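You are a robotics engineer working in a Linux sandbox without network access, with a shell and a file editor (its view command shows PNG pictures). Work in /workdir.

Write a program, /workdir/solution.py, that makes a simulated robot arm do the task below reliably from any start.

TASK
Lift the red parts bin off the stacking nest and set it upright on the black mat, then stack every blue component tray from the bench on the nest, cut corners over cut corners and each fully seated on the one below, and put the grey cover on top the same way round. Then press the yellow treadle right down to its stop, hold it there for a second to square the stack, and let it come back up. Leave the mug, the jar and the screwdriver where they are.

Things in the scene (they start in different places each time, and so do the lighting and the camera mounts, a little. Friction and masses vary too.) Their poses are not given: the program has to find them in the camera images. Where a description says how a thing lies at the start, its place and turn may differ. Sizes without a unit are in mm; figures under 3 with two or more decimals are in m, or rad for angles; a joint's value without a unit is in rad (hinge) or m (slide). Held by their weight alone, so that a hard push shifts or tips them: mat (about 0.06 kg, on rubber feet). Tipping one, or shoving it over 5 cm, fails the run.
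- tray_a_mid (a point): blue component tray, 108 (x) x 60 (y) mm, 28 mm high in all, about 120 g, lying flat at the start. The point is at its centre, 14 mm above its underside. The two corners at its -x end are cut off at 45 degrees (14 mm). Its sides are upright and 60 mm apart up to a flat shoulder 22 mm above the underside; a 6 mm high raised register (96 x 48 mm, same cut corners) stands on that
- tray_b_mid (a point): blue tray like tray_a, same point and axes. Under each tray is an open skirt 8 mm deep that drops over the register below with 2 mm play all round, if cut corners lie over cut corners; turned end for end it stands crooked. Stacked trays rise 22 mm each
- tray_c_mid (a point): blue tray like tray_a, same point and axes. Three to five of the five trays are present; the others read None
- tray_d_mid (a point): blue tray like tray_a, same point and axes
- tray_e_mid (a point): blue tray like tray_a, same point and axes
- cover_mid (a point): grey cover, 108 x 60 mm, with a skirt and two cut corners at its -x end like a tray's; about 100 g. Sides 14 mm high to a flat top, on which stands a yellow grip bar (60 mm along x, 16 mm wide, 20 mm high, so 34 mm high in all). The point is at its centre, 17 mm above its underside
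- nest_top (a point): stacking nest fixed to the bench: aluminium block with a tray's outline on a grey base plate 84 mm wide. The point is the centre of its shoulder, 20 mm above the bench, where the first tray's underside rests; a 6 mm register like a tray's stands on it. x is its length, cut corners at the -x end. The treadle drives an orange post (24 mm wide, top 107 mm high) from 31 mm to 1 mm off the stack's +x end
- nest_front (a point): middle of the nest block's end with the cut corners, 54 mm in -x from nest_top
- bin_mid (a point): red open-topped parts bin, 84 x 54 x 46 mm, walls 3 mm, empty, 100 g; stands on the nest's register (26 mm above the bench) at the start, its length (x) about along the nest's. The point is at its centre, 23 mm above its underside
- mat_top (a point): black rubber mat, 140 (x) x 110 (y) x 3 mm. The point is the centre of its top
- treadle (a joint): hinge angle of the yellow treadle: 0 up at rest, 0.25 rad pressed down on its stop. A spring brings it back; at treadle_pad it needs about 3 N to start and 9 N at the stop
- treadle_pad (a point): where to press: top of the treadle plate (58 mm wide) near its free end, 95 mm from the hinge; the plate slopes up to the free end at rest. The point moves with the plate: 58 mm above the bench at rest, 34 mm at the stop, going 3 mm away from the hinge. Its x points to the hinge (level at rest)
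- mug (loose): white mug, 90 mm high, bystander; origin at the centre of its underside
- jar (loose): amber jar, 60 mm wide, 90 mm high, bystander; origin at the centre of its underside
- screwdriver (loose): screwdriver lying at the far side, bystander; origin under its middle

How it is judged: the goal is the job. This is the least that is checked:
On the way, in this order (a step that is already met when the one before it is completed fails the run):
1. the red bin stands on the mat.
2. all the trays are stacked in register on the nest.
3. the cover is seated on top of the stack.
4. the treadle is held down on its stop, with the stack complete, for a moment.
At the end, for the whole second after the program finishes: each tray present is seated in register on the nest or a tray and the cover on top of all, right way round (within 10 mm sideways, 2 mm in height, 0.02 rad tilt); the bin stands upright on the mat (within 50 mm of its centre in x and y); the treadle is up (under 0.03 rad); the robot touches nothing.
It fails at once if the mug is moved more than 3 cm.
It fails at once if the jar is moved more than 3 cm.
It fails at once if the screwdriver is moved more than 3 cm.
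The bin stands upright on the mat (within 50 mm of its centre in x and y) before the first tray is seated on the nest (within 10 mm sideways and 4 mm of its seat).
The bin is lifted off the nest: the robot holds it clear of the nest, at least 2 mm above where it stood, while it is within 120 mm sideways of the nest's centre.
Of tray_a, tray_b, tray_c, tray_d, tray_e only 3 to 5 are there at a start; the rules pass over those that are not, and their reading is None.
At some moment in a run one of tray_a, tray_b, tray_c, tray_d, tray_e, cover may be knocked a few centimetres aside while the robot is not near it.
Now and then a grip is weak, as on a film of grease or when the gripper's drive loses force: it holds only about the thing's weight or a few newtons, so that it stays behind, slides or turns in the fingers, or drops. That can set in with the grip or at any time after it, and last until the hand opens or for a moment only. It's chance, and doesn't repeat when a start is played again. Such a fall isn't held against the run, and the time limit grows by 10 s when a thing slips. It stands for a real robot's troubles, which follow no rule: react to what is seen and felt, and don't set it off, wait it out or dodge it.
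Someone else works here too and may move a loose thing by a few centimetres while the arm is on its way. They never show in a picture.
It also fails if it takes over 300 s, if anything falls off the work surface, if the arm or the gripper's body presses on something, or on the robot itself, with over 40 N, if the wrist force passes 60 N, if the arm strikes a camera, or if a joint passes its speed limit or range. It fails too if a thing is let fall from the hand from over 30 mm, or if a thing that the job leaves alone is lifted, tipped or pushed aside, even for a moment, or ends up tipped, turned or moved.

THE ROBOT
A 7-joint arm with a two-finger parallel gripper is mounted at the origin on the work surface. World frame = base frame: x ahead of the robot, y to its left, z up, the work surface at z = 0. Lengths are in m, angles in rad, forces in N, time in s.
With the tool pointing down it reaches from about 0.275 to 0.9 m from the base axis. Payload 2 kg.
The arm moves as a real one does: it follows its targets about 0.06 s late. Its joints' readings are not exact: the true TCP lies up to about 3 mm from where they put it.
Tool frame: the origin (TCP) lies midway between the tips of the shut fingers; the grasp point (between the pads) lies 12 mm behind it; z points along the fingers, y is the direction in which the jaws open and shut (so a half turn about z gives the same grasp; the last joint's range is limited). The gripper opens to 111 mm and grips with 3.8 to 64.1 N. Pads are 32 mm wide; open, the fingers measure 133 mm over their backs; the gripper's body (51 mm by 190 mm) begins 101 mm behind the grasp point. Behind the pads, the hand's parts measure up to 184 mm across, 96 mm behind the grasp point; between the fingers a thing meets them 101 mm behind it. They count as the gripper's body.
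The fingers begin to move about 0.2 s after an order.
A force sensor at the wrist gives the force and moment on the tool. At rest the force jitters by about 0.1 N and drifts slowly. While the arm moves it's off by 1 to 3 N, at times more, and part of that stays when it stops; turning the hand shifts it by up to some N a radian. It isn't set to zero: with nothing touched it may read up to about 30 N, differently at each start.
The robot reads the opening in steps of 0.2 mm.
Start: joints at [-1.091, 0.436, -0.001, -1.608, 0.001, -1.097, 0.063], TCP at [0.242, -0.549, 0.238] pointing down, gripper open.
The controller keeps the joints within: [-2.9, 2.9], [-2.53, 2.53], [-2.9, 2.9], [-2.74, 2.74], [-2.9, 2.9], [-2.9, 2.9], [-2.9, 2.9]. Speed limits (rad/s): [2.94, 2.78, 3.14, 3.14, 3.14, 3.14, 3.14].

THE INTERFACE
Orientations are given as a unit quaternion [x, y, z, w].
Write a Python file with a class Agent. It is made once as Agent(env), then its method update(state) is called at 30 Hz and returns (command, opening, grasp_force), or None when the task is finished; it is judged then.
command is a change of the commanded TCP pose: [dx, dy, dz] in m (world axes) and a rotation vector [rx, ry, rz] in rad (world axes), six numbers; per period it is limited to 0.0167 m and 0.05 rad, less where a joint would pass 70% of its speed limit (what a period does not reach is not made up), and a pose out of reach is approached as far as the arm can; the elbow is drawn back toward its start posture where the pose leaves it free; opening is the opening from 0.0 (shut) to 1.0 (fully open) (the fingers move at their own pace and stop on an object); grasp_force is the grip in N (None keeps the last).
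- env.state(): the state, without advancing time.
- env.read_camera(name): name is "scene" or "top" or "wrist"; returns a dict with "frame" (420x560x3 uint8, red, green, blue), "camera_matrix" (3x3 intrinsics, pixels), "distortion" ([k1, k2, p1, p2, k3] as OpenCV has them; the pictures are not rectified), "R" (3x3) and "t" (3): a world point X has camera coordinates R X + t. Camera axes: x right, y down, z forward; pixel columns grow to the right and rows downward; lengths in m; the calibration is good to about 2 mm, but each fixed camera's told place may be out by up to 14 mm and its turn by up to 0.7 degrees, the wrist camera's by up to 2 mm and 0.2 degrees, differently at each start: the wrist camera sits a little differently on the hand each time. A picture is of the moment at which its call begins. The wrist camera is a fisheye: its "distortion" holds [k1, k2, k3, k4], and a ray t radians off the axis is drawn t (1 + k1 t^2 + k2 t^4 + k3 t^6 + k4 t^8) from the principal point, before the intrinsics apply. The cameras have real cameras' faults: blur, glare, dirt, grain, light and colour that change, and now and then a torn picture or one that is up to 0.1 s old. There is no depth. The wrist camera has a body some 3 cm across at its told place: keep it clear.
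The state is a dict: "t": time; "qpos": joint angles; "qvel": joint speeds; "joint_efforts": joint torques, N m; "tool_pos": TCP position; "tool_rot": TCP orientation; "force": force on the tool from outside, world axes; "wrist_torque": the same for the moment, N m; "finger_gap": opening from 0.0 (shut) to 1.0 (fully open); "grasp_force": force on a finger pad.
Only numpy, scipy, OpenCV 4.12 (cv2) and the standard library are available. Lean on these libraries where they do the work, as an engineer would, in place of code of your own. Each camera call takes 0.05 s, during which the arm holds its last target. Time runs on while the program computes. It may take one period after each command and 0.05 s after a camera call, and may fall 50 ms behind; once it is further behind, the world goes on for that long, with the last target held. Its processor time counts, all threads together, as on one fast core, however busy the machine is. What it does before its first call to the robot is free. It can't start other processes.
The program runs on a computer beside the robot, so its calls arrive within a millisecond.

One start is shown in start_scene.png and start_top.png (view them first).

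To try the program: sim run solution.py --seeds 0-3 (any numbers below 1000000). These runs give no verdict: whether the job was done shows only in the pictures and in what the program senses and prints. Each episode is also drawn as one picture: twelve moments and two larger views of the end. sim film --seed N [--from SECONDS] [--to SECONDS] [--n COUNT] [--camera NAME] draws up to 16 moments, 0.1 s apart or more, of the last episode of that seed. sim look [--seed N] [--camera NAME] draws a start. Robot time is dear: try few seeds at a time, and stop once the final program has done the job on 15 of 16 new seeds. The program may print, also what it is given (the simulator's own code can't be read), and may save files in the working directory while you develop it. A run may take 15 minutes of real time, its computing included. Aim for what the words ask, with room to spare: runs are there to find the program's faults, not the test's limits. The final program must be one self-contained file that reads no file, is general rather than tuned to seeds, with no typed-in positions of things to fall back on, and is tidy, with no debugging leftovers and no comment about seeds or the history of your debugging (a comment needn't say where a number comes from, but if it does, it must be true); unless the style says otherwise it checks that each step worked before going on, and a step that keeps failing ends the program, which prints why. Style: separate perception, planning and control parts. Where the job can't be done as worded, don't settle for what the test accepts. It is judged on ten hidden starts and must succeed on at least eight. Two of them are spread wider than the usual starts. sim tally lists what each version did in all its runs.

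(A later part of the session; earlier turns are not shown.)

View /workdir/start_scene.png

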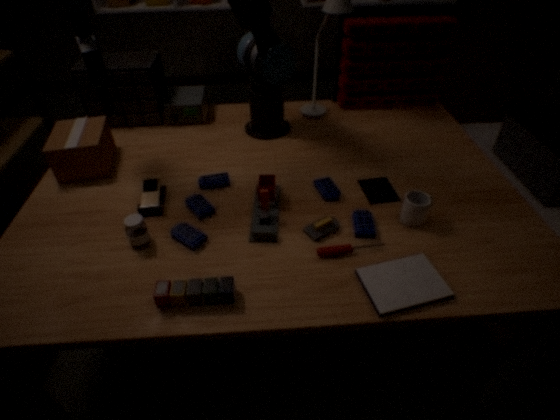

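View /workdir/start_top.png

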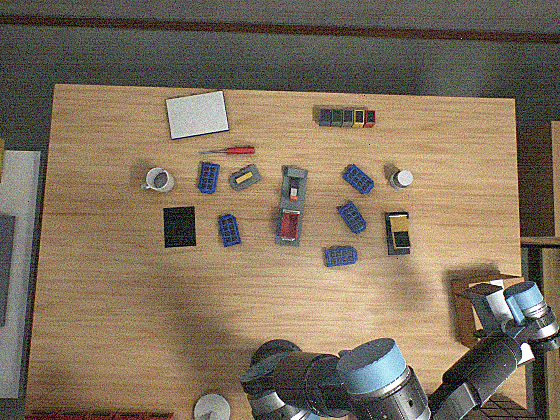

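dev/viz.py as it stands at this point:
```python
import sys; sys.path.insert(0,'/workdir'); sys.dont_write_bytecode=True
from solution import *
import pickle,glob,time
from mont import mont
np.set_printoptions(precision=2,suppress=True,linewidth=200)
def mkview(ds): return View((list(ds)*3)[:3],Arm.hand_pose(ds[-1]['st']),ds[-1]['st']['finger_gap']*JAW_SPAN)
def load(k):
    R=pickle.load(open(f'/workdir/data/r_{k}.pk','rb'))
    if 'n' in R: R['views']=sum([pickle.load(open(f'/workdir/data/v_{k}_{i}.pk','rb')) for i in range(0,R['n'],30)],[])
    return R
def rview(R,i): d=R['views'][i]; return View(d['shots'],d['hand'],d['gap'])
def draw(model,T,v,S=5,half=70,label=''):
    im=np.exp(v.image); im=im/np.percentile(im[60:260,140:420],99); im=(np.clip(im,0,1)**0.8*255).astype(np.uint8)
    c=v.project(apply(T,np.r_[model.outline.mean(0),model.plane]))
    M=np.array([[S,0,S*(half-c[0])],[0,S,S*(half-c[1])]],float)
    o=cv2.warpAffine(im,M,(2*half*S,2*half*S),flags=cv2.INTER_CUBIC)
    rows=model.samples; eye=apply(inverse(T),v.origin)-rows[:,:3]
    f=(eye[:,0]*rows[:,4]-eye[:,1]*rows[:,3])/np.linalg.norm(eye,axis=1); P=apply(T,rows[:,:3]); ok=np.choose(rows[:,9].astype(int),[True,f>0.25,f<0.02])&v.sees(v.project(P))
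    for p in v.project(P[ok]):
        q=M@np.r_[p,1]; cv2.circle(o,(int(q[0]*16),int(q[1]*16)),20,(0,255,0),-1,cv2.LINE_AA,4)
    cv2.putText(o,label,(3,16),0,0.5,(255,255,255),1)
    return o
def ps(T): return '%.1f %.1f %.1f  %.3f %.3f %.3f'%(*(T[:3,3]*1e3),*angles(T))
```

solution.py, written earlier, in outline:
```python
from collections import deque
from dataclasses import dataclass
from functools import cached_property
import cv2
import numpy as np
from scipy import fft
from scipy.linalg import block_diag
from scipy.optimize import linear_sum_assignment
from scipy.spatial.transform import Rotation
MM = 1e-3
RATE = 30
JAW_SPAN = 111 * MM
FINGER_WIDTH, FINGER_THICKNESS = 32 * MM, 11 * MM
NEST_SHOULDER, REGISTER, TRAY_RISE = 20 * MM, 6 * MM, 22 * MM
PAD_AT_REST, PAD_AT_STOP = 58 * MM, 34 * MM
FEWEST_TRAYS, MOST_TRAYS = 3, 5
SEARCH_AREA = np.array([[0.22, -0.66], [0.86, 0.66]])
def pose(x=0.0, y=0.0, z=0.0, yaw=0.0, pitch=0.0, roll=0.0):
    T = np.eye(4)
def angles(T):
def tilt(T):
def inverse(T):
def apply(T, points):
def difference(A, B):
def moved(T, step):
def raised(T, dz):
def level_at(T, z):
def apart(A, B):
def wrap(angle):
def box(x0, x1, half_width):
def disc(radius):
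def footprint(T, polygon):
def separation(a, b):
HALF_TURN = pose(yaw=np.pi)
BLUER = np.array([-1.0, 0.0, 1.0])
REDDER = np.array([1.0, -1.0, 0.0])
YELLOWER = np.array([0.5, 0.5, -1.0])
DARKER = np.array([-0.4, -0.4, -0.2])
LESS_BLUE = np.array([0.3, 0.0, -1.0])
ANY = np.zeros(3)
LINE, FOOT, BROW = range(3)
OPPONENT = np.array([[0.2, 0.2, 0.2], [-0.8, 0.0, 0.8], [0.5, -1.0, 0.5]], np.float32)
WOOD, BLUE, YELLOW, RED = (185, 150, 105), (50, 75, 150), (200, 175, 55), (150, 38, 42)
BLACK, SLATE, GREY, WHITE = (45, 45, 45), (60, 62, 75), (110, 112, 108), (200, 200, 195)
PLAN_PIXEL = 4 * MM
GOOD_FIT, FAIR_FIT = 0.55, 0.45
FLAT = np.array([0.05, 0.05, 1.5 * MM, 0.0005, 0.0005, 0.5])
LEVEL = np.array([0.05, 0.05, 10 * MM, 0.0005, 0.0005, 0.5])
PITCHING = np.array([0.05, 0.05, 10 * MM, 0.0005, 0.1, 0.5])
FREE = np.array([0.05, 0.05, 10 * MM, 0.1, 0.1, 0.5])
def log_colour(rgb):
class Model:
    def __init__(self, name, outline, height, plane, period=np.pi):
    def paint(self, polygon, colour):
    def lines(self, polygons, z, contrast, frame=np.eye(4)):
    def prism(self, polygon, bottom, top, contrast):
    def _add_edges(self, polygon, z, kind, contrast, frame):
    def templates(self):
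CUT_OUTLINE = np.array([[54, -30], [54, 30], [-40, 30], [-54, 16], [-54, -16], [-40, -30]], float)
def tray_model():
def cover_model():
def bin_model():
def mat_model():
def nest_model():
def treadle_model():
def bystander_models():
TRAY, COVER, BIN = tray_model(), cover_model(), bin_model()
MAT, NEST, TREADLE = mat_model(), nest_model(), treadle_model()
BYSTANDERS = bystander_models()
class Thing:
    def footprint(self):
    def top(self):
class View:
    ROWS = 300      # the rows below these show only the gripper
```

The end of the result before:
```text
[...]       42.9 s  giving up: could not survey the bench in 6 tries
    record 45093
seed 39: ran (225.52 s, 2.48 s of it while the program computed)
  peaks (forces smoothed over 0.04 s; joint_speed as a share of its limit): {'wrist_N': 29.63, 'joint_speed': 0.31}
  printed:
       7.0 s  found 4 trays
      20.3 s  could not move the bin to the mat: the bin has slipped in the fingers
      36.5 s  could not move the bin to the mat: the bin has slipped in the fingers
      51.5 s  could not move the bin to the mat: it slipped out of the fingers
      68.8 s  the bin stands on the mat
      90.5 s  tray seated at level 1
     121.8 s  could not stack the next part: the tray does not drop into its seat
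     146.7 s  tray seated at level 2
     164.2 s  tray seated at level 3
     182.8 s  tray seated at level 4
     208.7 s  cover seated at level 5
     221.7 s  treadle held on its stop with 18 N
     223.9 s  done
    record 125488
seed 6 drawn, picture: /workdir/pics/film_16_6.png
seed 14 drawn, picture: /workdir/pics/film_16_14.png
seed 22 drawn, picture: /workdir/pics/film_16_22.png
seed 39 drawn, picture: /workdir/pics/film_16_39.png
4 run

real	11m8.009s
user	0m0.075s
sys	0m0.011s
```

```bash
cd /workdir/dev; cut -c1-120 ../data/r_125488.txt | head -90; head -30 ../data/r_54887.txt | cut -c1-120; cat > t10.py <<'E'
from viz import *
o=[]
for k in (66869,45093):
    R=load(k); V=[rview(R,i) for i in range(4)]
    for T,m in candidates(TREADLE,V,SEARCH_AREA,0,3):
        n=nearest_views(V,T); F=fit_either_way(TREADLE,T,n); print(k,ps(T),m,ps(F.pose),F.score)
        if len(o)%3==0: o+=[draw(TREADLE,T,n[0],5,50),draw(TREADLE,F.pose,n[0],5,50)]
    o.append(R['views'][3]['shots'][0]['frame'])
mont(o,3)
E
python3 t10.py
```

View /tmp/a.png

```text
   7.0 v3   detect bin 512.6 24.6 21.7  -3.048 -0.000 -0.000 s0.76
   7.0 v3   detect mat 376.2 -400.2 2.0  0.036 -0.000 0.000 s0.87
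   7.0 v3   detect treadle 443.0 406.1 -0.6  0.091 -0.000 -0.000 s0.70
   7.0 v3   detect cover 504.1 269.3 -0.0  1.950 0.000 -0.000 s0.89
   7.0 v3   detect tray 440.6 -156.8 0.6  -0.165 -0.000 -0.000 s0.88
   7.0 v3   detect tray 578.5 -298.6 1.7  1.184 0.000 -0.000 s0.84
   7.0 v3   detect tray 604.8 302.9 1.0  1.525 -0.000 -0.000 s0.93
   7.0 v3   detect tray 628.8 -156.1 0.7  1.388 0.000 -0.000 s0.84
   7.0 v3   find_nest nest 514.1 24.2 -1.4  0.099 -0.000 0.000 s0.55
   7.0 v3   find_bystanders mug 648.0 420.0 0.0  0.000 -0.000 0.000 s1.56
   7.0 v3   find_bystanders jar 672.0 -376.0 0.0  0.000 -0.000 0.000 s1.55
   7.0 v3   find_bystanders screwdriver 784.0 136.0 0.0  1.571 -0.000 0.000 s1.61
   7.0 v3 found 4 trays   [nest 514.1 24.2 -1.4  0.099 -0.000 0.000 s0.55]
  10.5 v4   fit_resting bin 511.4 25.8 21.9  -3.046 -0.000 -0.000 s0.85
  17.1 v6   held bin 1.2 -0.6 -15.2  -3.135 -0.000 0.000 s0.91
  17.1 v6   route h 60 n 1
  20.3 v7   held bin 2.6 -1.8 -8.7  -3.123 0.000 -0.000 s0.90
  20.3 v7 could not move the bin to the mat: the bin has slipped in the fingers   [nest 514.1 24.2 -1.4  0.099 -0.000 0.
  20.8 v7   route h 49 n 1
  25.1 v7   lower -> 0.44
  28.4 v8   detect bin 336.6 -253.4 -8.0  1.191 -0.000 0.000 s0.83
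  34.6 v10   held bin 0.7 -1.6 -10.9  -3.137 -0.000 -0.000 s0.78
  34.6 v10   route h 60 n 1
  36.5 v11   held bin 0.9 -1.7 -9.8  -3.132 0.000 -0.000 s0.83
  36.5 v11 could not move the bin to the mat: the bin has slipped in the fingers   [nest 514.1 24.2 -1.4  0.099 -0.000 0
  37.0 v11   route h 50 n 1
  41.3 v11   lower -> 0.05
  44.6 v12   detect bin 336.5 -253.4 -5.7  1.186 -0.000 0.000 s0.78
  50.8 v14   held bin 1.6 -1.8 -25.6  -3.136 0.000 -0.000 s0.74
  50.8 v14   route h 60 n 1
  51.5 v14 could not move the bin to the mat: it slipped out of the fingers   [nest 514.1 24.2 -1.4  0.099 -0.000 0.000 
  53.6 v15   detect bin 333.7 -252.6 -5.9  1.192 -0.000 -0.000 s0.84
  59.8 v17   held bin -3.4 -1.4 -18.9  -3.139 0.000 -0.000 s0.80
  59.8 v17   route h 60 n 1
  61.7 v18   held bin -0.5 -1.3 -18.3  3.138 0.000 -0.000 s0.91
  61.7 v18   detect mat 375.9 -397.6 -0.4  0.036 -0.000 -0.000 s0.98
  61.7 v18   route h 60 n 1
  67.2 v18   lower -> -0.34
  68.8 v19   fit_resting bin 375.7 -397.2 6.7  -3.104 0.000 0.000 s0.81
  68.8 v19 the bin stands on the mat   [nest 514.1 24.2 -1.4  0.099 -0.000 0.000 s0.55]
  77.3 v22   detect tray 440.8 -155.8 1.2  -0.164 -0.000 0.000 s0.97
  83.4 v24   held tray 0.1 -1.0 -5.9  0.002 -0.000 0.000 s0.95
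  83.4 v24   route h 18 n 1
  85.3 v25   held tray 0.1 -1.0 -6.0  0.002 -0.000 0.000 s0.95
  88.8 v25   lower -> 1.00
  90.5 v26   fit_resting tray 515.9 25.3 20.6  0.099 -0.000 0.000 s0.93
  90.5 v26   register -0.2 -0.2 0.3  0.000 -0.000 0.000 s0.93 -> True
  90.5 v26 tray seated at level 1   [nest 516.1 25.5 0.3  0.098 -0.000 0.000 s0.85]
  94.0 v27   detect tray 629.4 -156.1 1.1  1.388 -0.000 0.000 s0.98
  94.0 v27   detect tray 579.4 -298.6 1.0  1.183 0.000 0.000 s0.98
 100.5 v29   held tray 0.5 -0.9 -5.0  0.001 0.000 -0.000 s0.95
 100.5 v29   route h 66 n 1
 103.5 v30   held tray 0.5 -0.9 -4.9  -0.000 -0.000 -0.000 s0.97
 103.5 v30   register -0.1 0.0 0.8  0.002 -0.000 -0.000 s0.94 -> True
 106.2 v30   lower -> 5.07
 107.8 v30   lower -> 6.54
 109.5 v30   lower -> 7.70
 111.2 v30   lower -> 7.85
 113.4 v30   lower -> 5.18
 115.0 v30   lower -> 7.87
 116.8 v30   lower -> 7.89
 119.4 v30   lower -> 5.23
 121.2 v30   lower -> 6.70
 121.8 v30 could not stack the next part: the tray does not drop into its seat   [nest 516.1 25.5 0.3  0.098 -0.000 0.00
 122.1 v30   route h 66 n 1
 126.9 v30   lower -> 5.79
 131.3 v31   detect tray 515.8 24.8 22.1  0.101 -0.000 0.000 s0.96
 131.3 v31   fit_resting tray 515.8 24.8 21.4  0.101 -0.000 0.000 s0.95
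 131.3 v31   detect tray 515.9 24.8 26.3  0.101 -0.000 0.000 s0.88
 131.3 v31   fit_resting tray 515.8 24.8 21.4  0.101 -0.000 0.000 s0.95
 131.3 v31   register -0.1 -0.6 0.8  0.002 0.000 0.000 s0.95 -> True
 133.2 v32   detect tray 529.8 -107.5 1.1  -1.028 -0.000 -0.000 s0.97
 133.2 v32   detect tray 578.9 -297.0 0.6  1.180 -0.000 -0.000 s0.97
 139.3 v34   held tray -0.2 -1.1 -6.0  0.001 -0.000 -0.000 s0.99
 139.3 v34   route h 67 n 1
 141.9 v35   held tray -0.2 -1.1 -6.2  0.000 -0.000 0.000 s0.96
 141.9 v35   register -0.7 -0.6 1.2  0.004 -0.000 -0.000 s0.95 -> True
 145.0 v35   lower -> 1.08
 146.7 v36   fit_resting tray 515.9 25.3 42.8  0.099 -0.000 0.000 s0.92
 146.7 v36   register -0.2 -0.2 0.3  0.000 -0.000 0.000 s0.92 -> True
 146.7 v36 tray seated at level 2   [nest 516.1 25.5 0.3  0.098 -0.000 0.000 s0.85]
 149.5 v37   detect tray 605.3 302.1 0.8  1.527 -0.000 0.000 s0.96
 149.5 v37   detect cover 504.3 268.6 1.1  1.946 -0.000 -0.000 s0.96
 156.0 v39   held tray 0.3 -0.9 -5.7  0.005 -0.000 0.000 s0.91
 156.0 v39   route h 108 n 1
 159.2 v40   held tray 0.3 -1.0 -5.4  -0.001 -0.000 -0.000 s0.93
 159.2 v40   register 0.8 0.4 0.6  -0.002 -0.000 0.000 s0.80 -> True
 162.4 v40   lower -> 1.02
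 164.2 v41   fit_resting tray 516.2 25.3 65.2  0.102 -0.000 0.000 s0.92
 164.2 v41   register 0.2 -0.2 0.7  0.003 -0.000 0.000 s0.92 -> True
   7.0 v3   detect bin 560.9 -3.0 26.1  -0.006 -0.000 -0.000 s0.74
   7.0 v3   detect mat 483.0 474.6 1.9  0.079 -0.000 -0.000 s0.95
   7.0 v3   detect treadle 496.7 -396.9 3.7  -0.047 -0.000 0.000 s0.74
   7.0 v3   detect cover 626.8 -167.1 5.2  -1.770 -0.000 0.000 s0.79
   7.0 v3   detect tray 591.2 220.1 2.2  -1.736 0.000 0.000 s0.96
   7.0 v3   detect tray 465.4 282.4 1.9  -1.595 0.000 0.000 s0.96
   7.0 v3   detect tray 401.8 -273.6 3.0  -1.543 -0.000 0.000 s0.83
   7.0 v3   find_nest nest 560.5 -2.4 -0.4  0.017 0.000 0.000 s0.56
   7.0 v3   find_bystanders mug 628.0 376.0 0.0  0.000 -0.000 0.000 s1.56
   7.0 v3   find_bystanders jar 696.0 -360.0 0.0  0.000 -0.000 0.000 s1.64
   7.0 v3   find_bystanders screwdriver 752.0 136.0 0.0  1.396 -0.000 0.000 s1.76
   7.0 v3 found 3 trays   [nest 560.5 -2.4 -0.4  0.017 0.000 0.000 s0.56]
  10.4 v4   fit_resting bin 559.4 -2.7 27.3  -0.006 0.000 0.000 s0.90
  13.1 v5 could not move the bin to the mat: the bin has moved   [nest 560.5 -2.4 -0.4  0.017 0.000 0.000 s0.56]
  15.2 v6   fit_resting bin 559.5 -2.8 27.6  3.135 0.000 0.000 s0.93
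  21.4 v8   held bin -3.5 -0.8 -19.1  -3.138 0.000 0.000 s0.92
  21.4 v8   route h 62 n 1
  23.8 v9   held bin -3.2 -0.4 -18.0  3.141 0.000 -0.000 s0.85
  23.8 v9   detect mat 485.0 473.3 1.5  0.078 -0.000 0.000 s0.97
  23.8 v9   route h 62 n 1
  28.9 v9   lower -> 2.12
  30.5 v10   fit_resting bin 484.0 473.0 5.4  -3.059 0.000 0.000 s0.84
  30.5 v10 the bin stands on the mat   [nest 560.5 -2.4 -0.4  0.017 0.000 0.000 s0.56]
  40.1 v13   detect tray 591.0 220.9 2.1  -1.733 0.000 0.000 s0.97
  46.4 v15   held tray -0.5 -0.9 -6.1  0.003 -0.000 0.000 s0.95
  46.4 v15   route h 48 n 1
  49.8 v16   held tray -0.6 -0.8 -6.2  0.002 -0.000 0.000 s0.91
  53.0 v16   lower -> -0.34
  54.7 v17   fit_resting tray 555.8 -1.6 22.6  0.016 -0.000 -0.000 s0.93
  54.7 v17   register 0.1 -0.1 -0.8  -0.000 -0.000 -0.000 s0.93 -> True
66869 624.0 -120.0 0.0  1.396 -0.000 0.000 0.51335186 629.9 -113.9 -0.1  1.431 0.000 0.000 0.20519055577963527
66869 596.0 172.0 0.0  -1.222 -0.000 0.000 0.4873918 602.7 168.9 -1.9  1.852 0.000 0.000 0.26821969444243887
66869 396.0 -264.0 0.0  2.793 -0.000 0.000 0.4860372 394.2 -261.6 -0.8  2.726 0.000 0.000 0.1972281914456207
45093 560.0 -88.0 0.0  -2.793 -0.000 0.000 0.50618863 562.6 -82.5 -0.9  -2.834 0.000 0.000 0.2729655844047757
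45093 440.0 -144.0 0.0  0.349 -0.000 0.000 0.5005805 442.2 -149.1 -0.4  0.130 -0.000 -0.000 0.24378694512598942
45093 628.0 148.0 0.0  2.793 -0.000 0.000 0.48283795 621.0 150.3 2.5  3.059 -0.000 -0.000 0.2593030294693181
```

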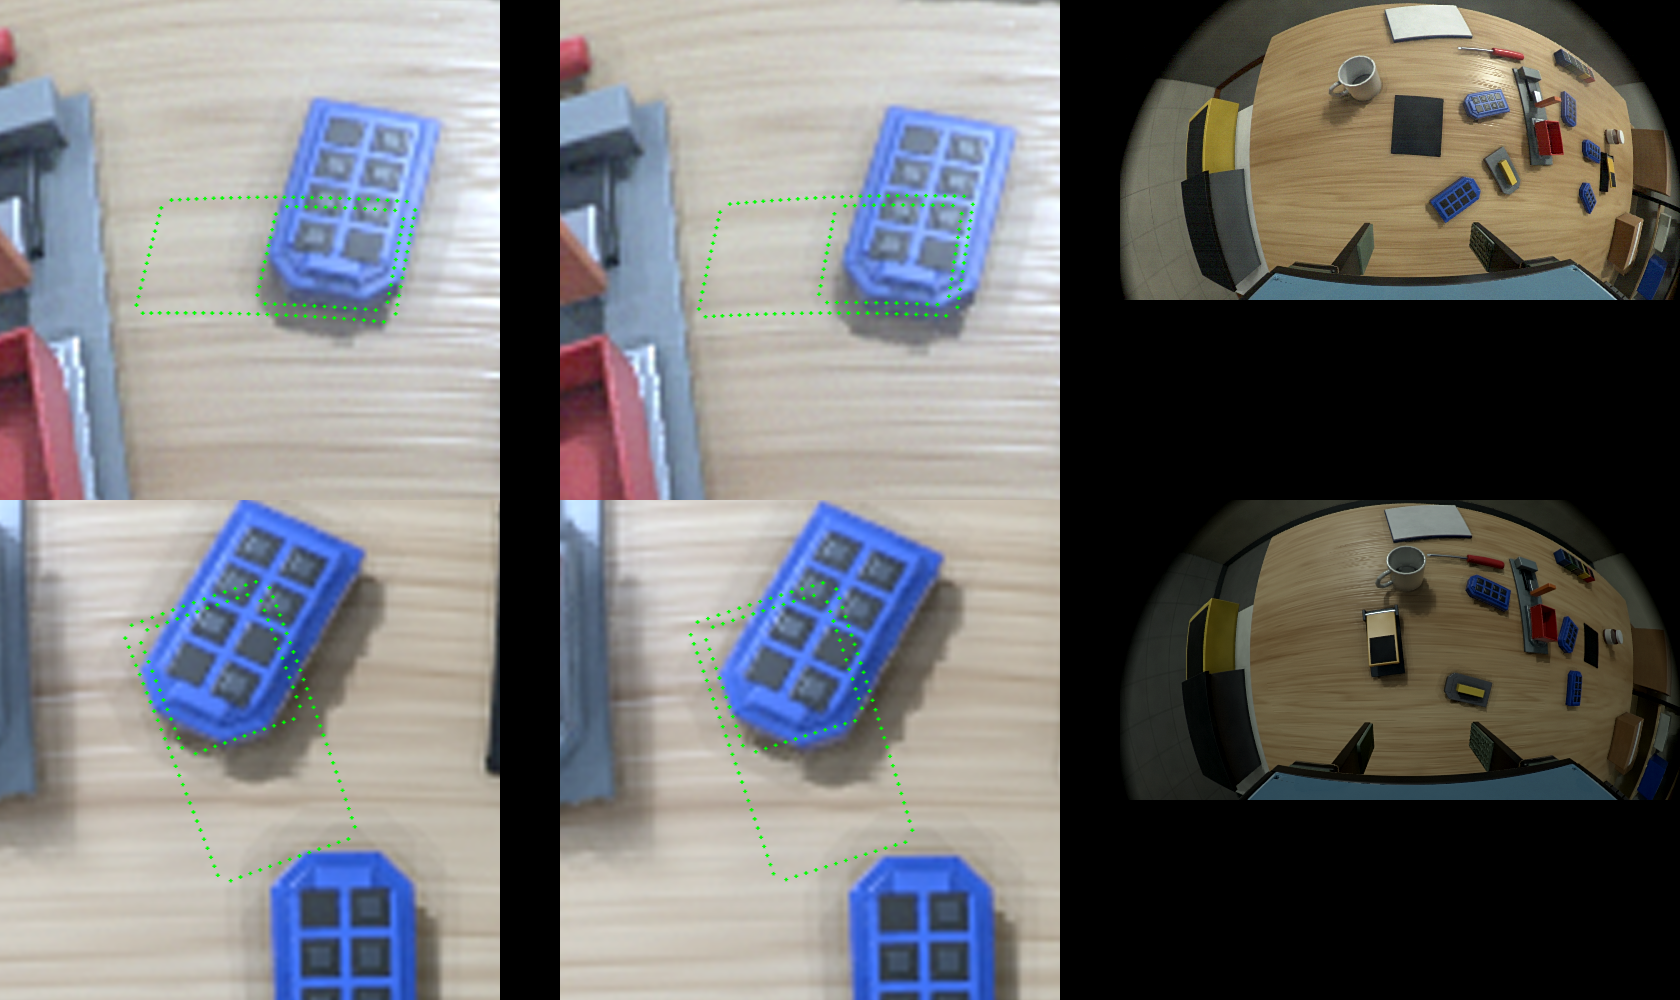

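```bash
cd /workdir/dev; python3 - <<'E'
from viz import *
for k in (125488,54887):
    R=pickle.load(open(f'/workdir/data/r_{k}.pk','rb')); last=None; out=[]
    for s,T,o in R['log']:
        g=(round(s['grasp_force']/4)*4,round(s['finger_gap']*111/3)*3) if o==0 else None
        if g!=last and g and g[0]>0: out.append('%.1f:%d/%.1f'%(s['t'],s['grasp_force'],s['finger_gap']*111))
        last=g
    print(k,' '.join(out))
o=[]
for k in (66869,45093):
    R=load(k); V=[rview(R,i) for i in range(4)]
    o+=[R['views'][i]['shots'][0]['frame'] for i in ((0,1) if k==66869 else (2,3))]
R=load(125488)
for i in (5,7,9,14):
    v=rview(R,i); F=fit(BIN,v.hand@pose(z=-0.02 if i in(7,14) else -0.066),[v],LEVEL); print(ps(inverse(v.hand)@F.pose),F.score); o.append(draw(BIN,F.pose,v,4,65))
mont(o,4)
E
```

View /tmp/a.png

```text
125488 16.2:34/53.8 33.7:34/53.8 49.9:34/53.8 50.1:14/53.8 50.1:6/53.8 50.1:5/53.8 58.9:34/53.8 82.5:35/59.7 99.7:35/59.8 103.7:5/59.8 103.7:63/59.7 138.4:34/59.7 155.1:34/59.7 172.8:34/59.8 197.0:34/15.9 214.1:2/0.4 216.2:6/0.4 218.6:5/0.4
54887 20.5:35/53.8 45.5:34/59.7 64.0:34/59.7 64.2:29/59.8 64.2:20/59.8 81.5:34/59.7 97.9:34/59.7 121.8:34/15.9 137.8:2/0.4 139.9:6/0.4 140.9:10/0.4 140.9:9/0.4 142.2:5/0.4
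-3.8 -0.8 -72.2  0.007 -0.000 -0.000 0.6259133816645869
2.6 -1.8 -8.7  0.020 -0.000 0.000 0.8960890029664936
-3.6 -1.2 -67.7  -0.000 -0.000 -0.000 0.6598241061947658
1.6 -1.8 -25.6  0.006 -0.000 0.000 0.74002454202647
```

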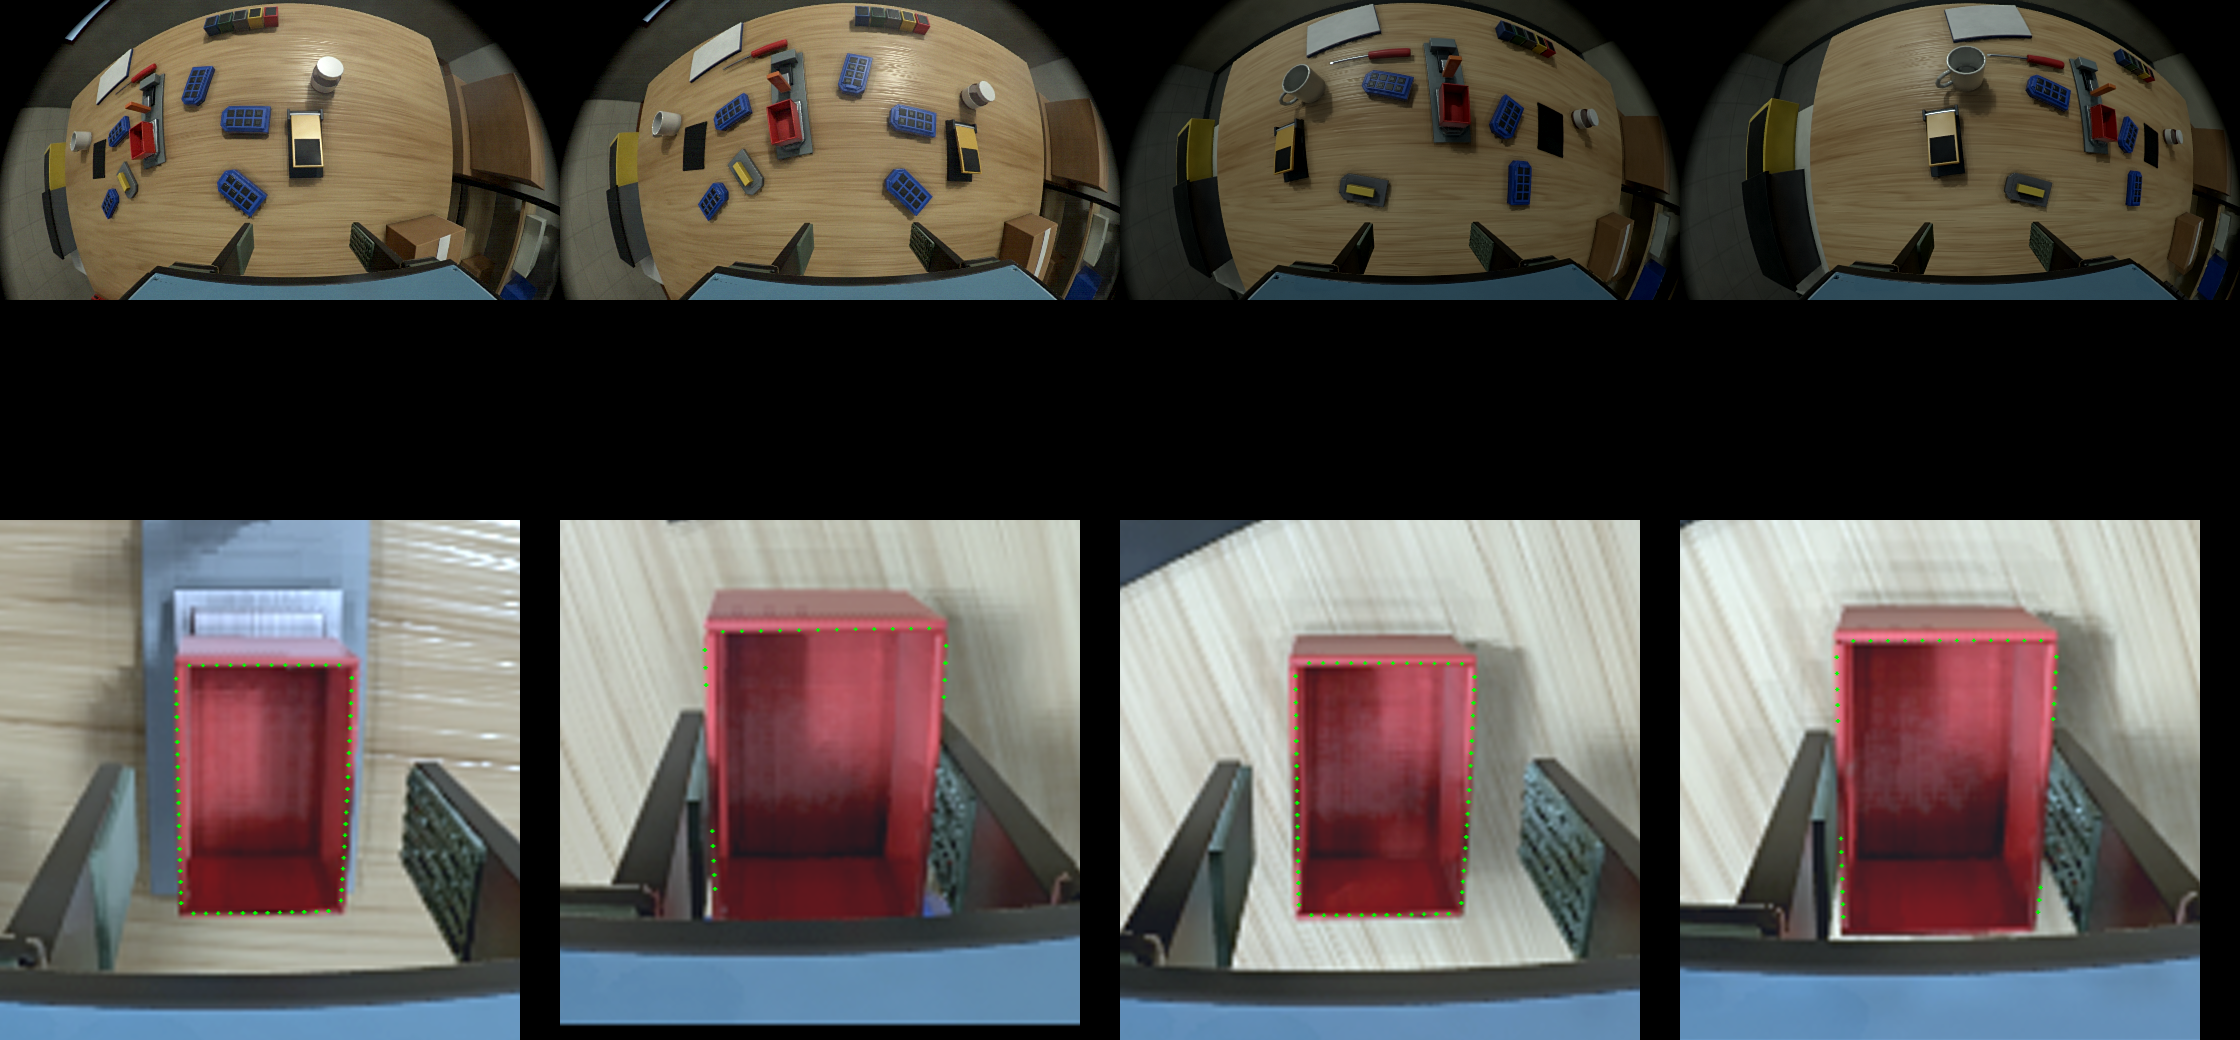

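```bash
cd /workdir/dev; cat > t11.py <<'E'
from viz import *
import solution as S
sets=[]
for f in sorted(glob.glob('../data/p2_*')):
    D,log=pickle.load(open(f,'rb')); sets.append([mkview(D[i:i+3]) for i in range(0,12,3)])
RR={k:load(k) for k in ('a',66869,45093,125488,54887)}
for k,R in RR.items():
    for j in ((0,4,8) if k in (66869,45093) else (0,)): sets.append([rview(R,i) for i in range(j,j+4)])
slope, plate, tread = pose(z=PAD_AT_REST, pitch=0.25), box(-20, 92, 29.5), box(-16, 38, 24.5)
def tm(col,c,frame):
    m=Model("treadle", box(-25, 112, 40), 65, 50, 2*np.pi)
    return m.paint(frame, BLACK).paint(plate, col).paint(tread, BLACK).lines([plate],0,c,slope).lines([tread],0,DARKER,slope)
for nm,m in (('pale',tm((225,195,110),ANY,box(-18,104,35))),('pale2',tm((225,195,110),YELLOWER-DARKER,box(-26,104,34)))):
    print(nm)
    for V in sets:
        out=[]
        for T,s in candidates(m,V,SEARCH_AREA,0,4):
            F=fit_either_way(m,T,nearest_views(V,T)); out.append('%.2f/%.2f(%.0f %.0f %.0f %.2f)'%(s,F.score,*(F.pose[:3,3]*1e3),angles(F.pose)[0]))
        print('  ',*out)
walls=box(-42,42,27)
def bm(): return Model("bin",walls,46,30).paint(walls*1.25,GREY).paint(walls,RED).prism(walls,0,46,REDDER)
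for nm,m in (('sil',bm()),('inner',bm().lines([box(-39,39,24)],46,DARKER))):
    print(nm)
    o=[]
    for V in sets:
        T,s=candidates(m,V,SEARCH_AREA,0.026,1)[0]; F=fit(m,T,nearest_views(V,T)); o.append('%.2f/%.2f z%.0f'%(s,F.score,F.pose[2,3]*1e3))
    print('  ',*o)
    for k,ids in ((125488,((4,.026),(5,.026),(8,0),(9,0),(12,0),(13,0),(19,.003))),(54887,((4,.026),(5,.026),(7,.026),(10,.003)))):
        for i,z in ids:
            v=rview(RR[k],i); T,s=candidates(m,[v],around(v.hand,0.12),z,1)[0]; F=fit(m,T,[v],FLAT); G=fit(m,T,[v],LEVEL); print('   ',k,i,'%.2f'%s,ps(F.pose)[:18],'%.2f |'%F.score,ps(G.pose)[:18],'%.2f'%G.score)
    for k,ids in ((125488,(6,7,10,11,14,17,18)),(54887,(8,9))):
        for i in ids:
            v=rview(RR[k],i); F=fit_held(m,pose(z=-0.016),v); print('    held',k,i,ps(inverse(v.hand)@F.pose),'%.2f'%F.score)
E
python3 t11.py
```

```text
pale
   0.76/0.71(433 -444 1 0.01) 0.59/0.24(372 428 3 0.09) 0.56/0.29(393 296 2 -0.54) 0.55/0.36(500 227 -0 -2.92)
   0.63/0.85(455 442 0 0.05) 0.55/0.28(421 185 -5 0.71) 0.54/0.34(475 -127 2 -2.89) 0.53/0.41(485 -161 -4 -2.88)
   0.84/0.81(476 403 2 0.04) 0.52/0.21(572 -480 0 1.41) 0.52/0.27(604 404 1 3.12) 0.52/0.18(522 -431 2 -0.13)
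   0.77/0.80(500 -375 2 -0.03) 0.54/0.26(506 423 3 1.55) 0.53/0.19(563 426 -1 3.06) 0.53/0.29(446 223 -1 -0.81)
   0.63/0.76(445 473 1 0.07) 0.52/0.27(615 266 1 0.41) 0.52/0.27(598 299 -3 -2.97) 0.51/0.27(481 -489 2 -1.47)
   0.56/0.27(631 -406 -0 -1.90) 0.56/0.77(473 -382 2 0.03) 0.53/0.17(511 377 1 3.11) 0.52/0.32(627 -121 4 1.38)
   0.58/0.71(474 -382 1 0.04) 0.57/0.28(633 -406 -0 -1.99) 0.54/0.25(443 -363 -1 -1.30) 0.52/0.19(501 370 -0 1.47)
   0.57/0.74(472 -382 1 0.03) 0.52/0.19(523 376 2 -0.04) 0.52/0.30(675 487 0 1.75) 0.52/0.30(373 290 -13 0.62)
   0.55/0.81(479 423 -0 0.10) 0.52/0.26(718 55 0 0.85) 0.52/0.41(406 -153 -0 0.00) 0.51/0.18(552 -229 0 -0.15)
   0.54/0.82(480 423 -0 0.10) 0.53/0.37(395 -152 -2 -1.61) 0.52/0.34(447 399 -1 1.62) 0.51/0.15(547 -228 1 -0.14)
   0.58/0.81(479 422 -0 0.10) 0.53/0.39(708 47 -2 0.06) 0.53/0.19(685 391 0 -1.50) 0.52/0.30(411 -152 -3 0.01)
   0.70/0.78(443 406 0 0.09) 0.52/0.29(852 -152 0 -0.03) 0.52/0.27(639 -378 -0 1.35) 0.52/0.25(423 -148 5 0.05)
   0.74/0.61(500 -397 2 -0.04) 0.54/0.17(504 484 -1 0.01) 0.52/0.36(593 236 3 3.00) 0.52/0.34(589 204 3 2.99)
pale2
   0.77/0.81(434 -444 3 0.01) 0.64/0.22(377 433 1 -3.12) 0.59/0.23(438 464 1 1.63) 0.58/0.27(407 282 -1 2.52)
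   0.63/0.80(455 442 0 0.05) 0.58/0.23(511 303 -1 0.81) 0.58/0.25(680 92 2 -1.34) 0.57/0.17(477 -333 -0 -1.59)
   0.84/0.81(476 403 2 0.04) 0.57/0.13(566 -477 -0 -0.22) 0.57/0.15(517 -435 1 -0.13) 0.56/0.18(572 -430 -1 -0.13)
   0.77/0.78(501 -375 3 -0.02) 0.59/0.20(506 432 5 -0.00) 0.58/0.19(562 421 2 1.49) 0.57/0.34(454 233 6 -2.41)
   0.63/0.75(445 473 2 0.07) 0.57/0.22(485 338 -3 -1.49) 0.56/0.24(549 -485 3 -1.54) 0.56/0.22(476 -489 1 -1.55)
   0.61/0.21(456 -374 1 -1.48) 0.59/0.19(516 382 1 3.07) 0.57/0.31(389 -257 5 -2.30) 0.57/0.20(515 335 -0 3.11)
   0.60/0.17(454 -371 2 0.20) 0.58/0.21(511 381 -0 3.08) 0.56/0.23(384 -257 2 -2.25) 0.56/0.21(508 336 2 3.06)
   0.61/0.22(462 -373 -0 -1.47) 0.58/0.19(520 382 -1 3.09) 0.57/0.25(519 335 2 3.12) 0.56/0.30(381 296 -6 -2.47)
   0.58/0.20(460 419 0 -1.45) 0.57/0.35(406 -149 -4 0.00) 0.56/0.18(548 -232 -1 -0.16) 0.55/0.18(600 -292 -0 -1.58)
   0.57/0.28(445 419 1 1.62) 0.57/0.31(406 -149 -3 3.03) 0.56/0.16(542 -232 -1 3.06) 0.54/0.19(594 -291 -0 -1.53)
   0.61/0.86(478 422 0 0.10) 0.57/0.19(676 390 0 -1.44) 0.57/0.37(409 -148 -4 0.01) 0.55/0.14(551 -233 -2 -0.15)
   0.73/0.83(443 406 1 0.09) 0.57/0.38(422 -158 -3 -0.19) 0.57/0.26(864 -146 -1 -0.08) 0.56/0.15(353 -417 0 0.07)
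   0.71/0.70(497 -397 4 -0.04) 0.59/0.14(505 488 -0 0.16) 0.57/0.20(512 441 1 -3.10) 0.57/0.34(582 238 2 3.07)
sil
   0.75/0.90 z26 0.81/0.82 z27 0.85/0.93 z27 0.85/0.80 z24 0.86/0.87 z25 0.77/0.90 z25 0.75/0.87 z25 0.78/0.96 z25 0.79/0.76 z24 0.76/0.76 z24 0.81/0.80 z24 0.79/0.59 z25 0.83/0.87 z26
    125488 4 0.85 511.5 25.5 25.0  0 0.94 | 511.5 25.5 22.2  0 0.90
    125488 5 0.82 512.8 25.4 25.9  0 0.95 | 512.7 25.3 25.7  0 0.96
    125488 8 0.83 336.3 -253.6 -1.6  0.78 | 336.4 -253.4 -10.7 0.85
    125488 9 0.83 339.1 -246.4 -0.5  0.59 | 338.9 -246.3 -2.5  0.64
    125488 12 0.83 336.2 -253.4 -1.3  0.84 | 336.2 -253.3 -7.1  0.93
    125488 13 0.83 335.7 -254.1 -0.5  0.82 | 335.9 -253.4 -2.2  0.88
    125488 19 0.64 378.6 -397.2 4.6   0.55 | 369.3 -401.7 -10.9 0.79
    54887 4 0.76 559.1 -2.7 26.4  - 0.93 | 559.2 -2.7 27.6  - 0.96
    54887 5 0.80 558.7 -3.4 25.8  - 0.92 | 558.4 -3.4 25.0  - 0.93
    54887 7 0.79 559.0 -3.4 25.8  - 0.95 | 558.7 -3.4 25.1  - 0.96
    54887 10 0.59 485.0 470.7 3.4  - 0.30 | 489.4 471.2 12.0   0.35
    held 125488 6 0.0 -1.1 -9.1  0.005 -0.000 -0.000 0.84
    held 125488 7 0.0 -1.4 -9.1  0.007 -0.000 -0.000 0.82
    held 125488 10 -0.0 -1.4 -9.7  -0.002 -0.000 -0.000 0.79
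    held 125488 11 -0.0 -1.4 -9.9  -0.001 -0.000 -0.000 0.78
    held 125488 14 0.0 -1.5 -22.9  0.006 -0.000 0.000 0.86
    held 125488 17 -0.0 -1.3 -18.2  -0.003 -0.000 0.000 0.92
    held 125488 18 -0.0 -1.2 -18.0  -0.003 -0.000 0.000 0.91
    held 54887 8 0.0 -0.7 -18.9  0.003 0.000 0.000 0.98
    held 54887 9 -0.0 -0.4 -18.0  -0.001 -0.000 0.000 0.97
inner
   0.75/0.80 z27 0.81/0.80 z27 0.85/0.68 z27 0.85/0.64 z26 0.86/0.82 z26 0.77/0.73 z28 0.75/0.75 z26 0.78/0.77 z28 0.79/0.72 z25 0.76/0.74 z25 0.81/0.72 z25 0.79/0.58 z26 0.83/0.71 z27
    125488 4 0.85 512.1 25.4 26.2  0 0.61 | 512.2 25.4 26.9  0 0.62
    125488 5 0.82 512.1 25.0 25.2  0 0.62 | 511.9 24.9 24.1  0 0.63
    125488 8 0.83 336.6 -253.5 -1.1  0.50 | 336.6 -253.5 -4.8  0.51
    125488 9 0.83 336.2 -253.6 -0.6  0.60 | 336.2 -253.4 -1.7  0.65
    125488 12 0.83 336.4 -253.4 -0.5  0.50 | 336.4 -253.4 -2.0  0.51
    125488 13 0.83 336.0 -253.5 -0.6  0.64 | 336.0 -253.2 -1.8  0.68
    125488 19 0.64 375.0 -397.5 4.0   0.67 | 375.6 -397.3 5.9   0.79
    54887 4 0.76 559.1 -2.9 27.3  - 0.74 | 559.1 -2.9 30.4  - 0.75
    54887 5 0.80 557.9 -3.5 26.2  - 0.65 | 558.0 -3.4 26.8  - 0.64
    54887 7 0.79 557.7 -3.5 26.3  - 0.63 | 557.9 -3.4 26.8  - 0.63
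    54887 10 0.59 477.8 472.4 4.6  0 0.60 | 484.6 473.1 6.6  0 0.83
    held 125488 6 -4.9 -2.2 -6.1  -0.005 0.213 -0.001 0.76
    held 125488 7 5.5 -2.3 -9.7  0.029 0.000 -0.000 0.75
    held 125488 10 -5.5 -2.3 -5.2  0.006 0.201 0.001 0.83
    held 125488 11 3.7 -2.1 -12.3  0.005 -0.000 0.000 0.69
    held 125488 14 -12.0 -2.7 -12.1  0.010 0.416 0.005 0.75
    held 125488 17 0.1 -2.3 -16.9  0.035 0.000 -0.000 0.67
    held 125488 18 -0.4 -2.1 -20.7  0.008 -0.000 0.000 0.62
    held 54887 8 -0.4 -0.6 -17.5  0.002 -0.000 0.000 0.86
    held 54887 9 -0.0 -0.2 -16.3  0.004 -0.000 -0.000 0.75
```

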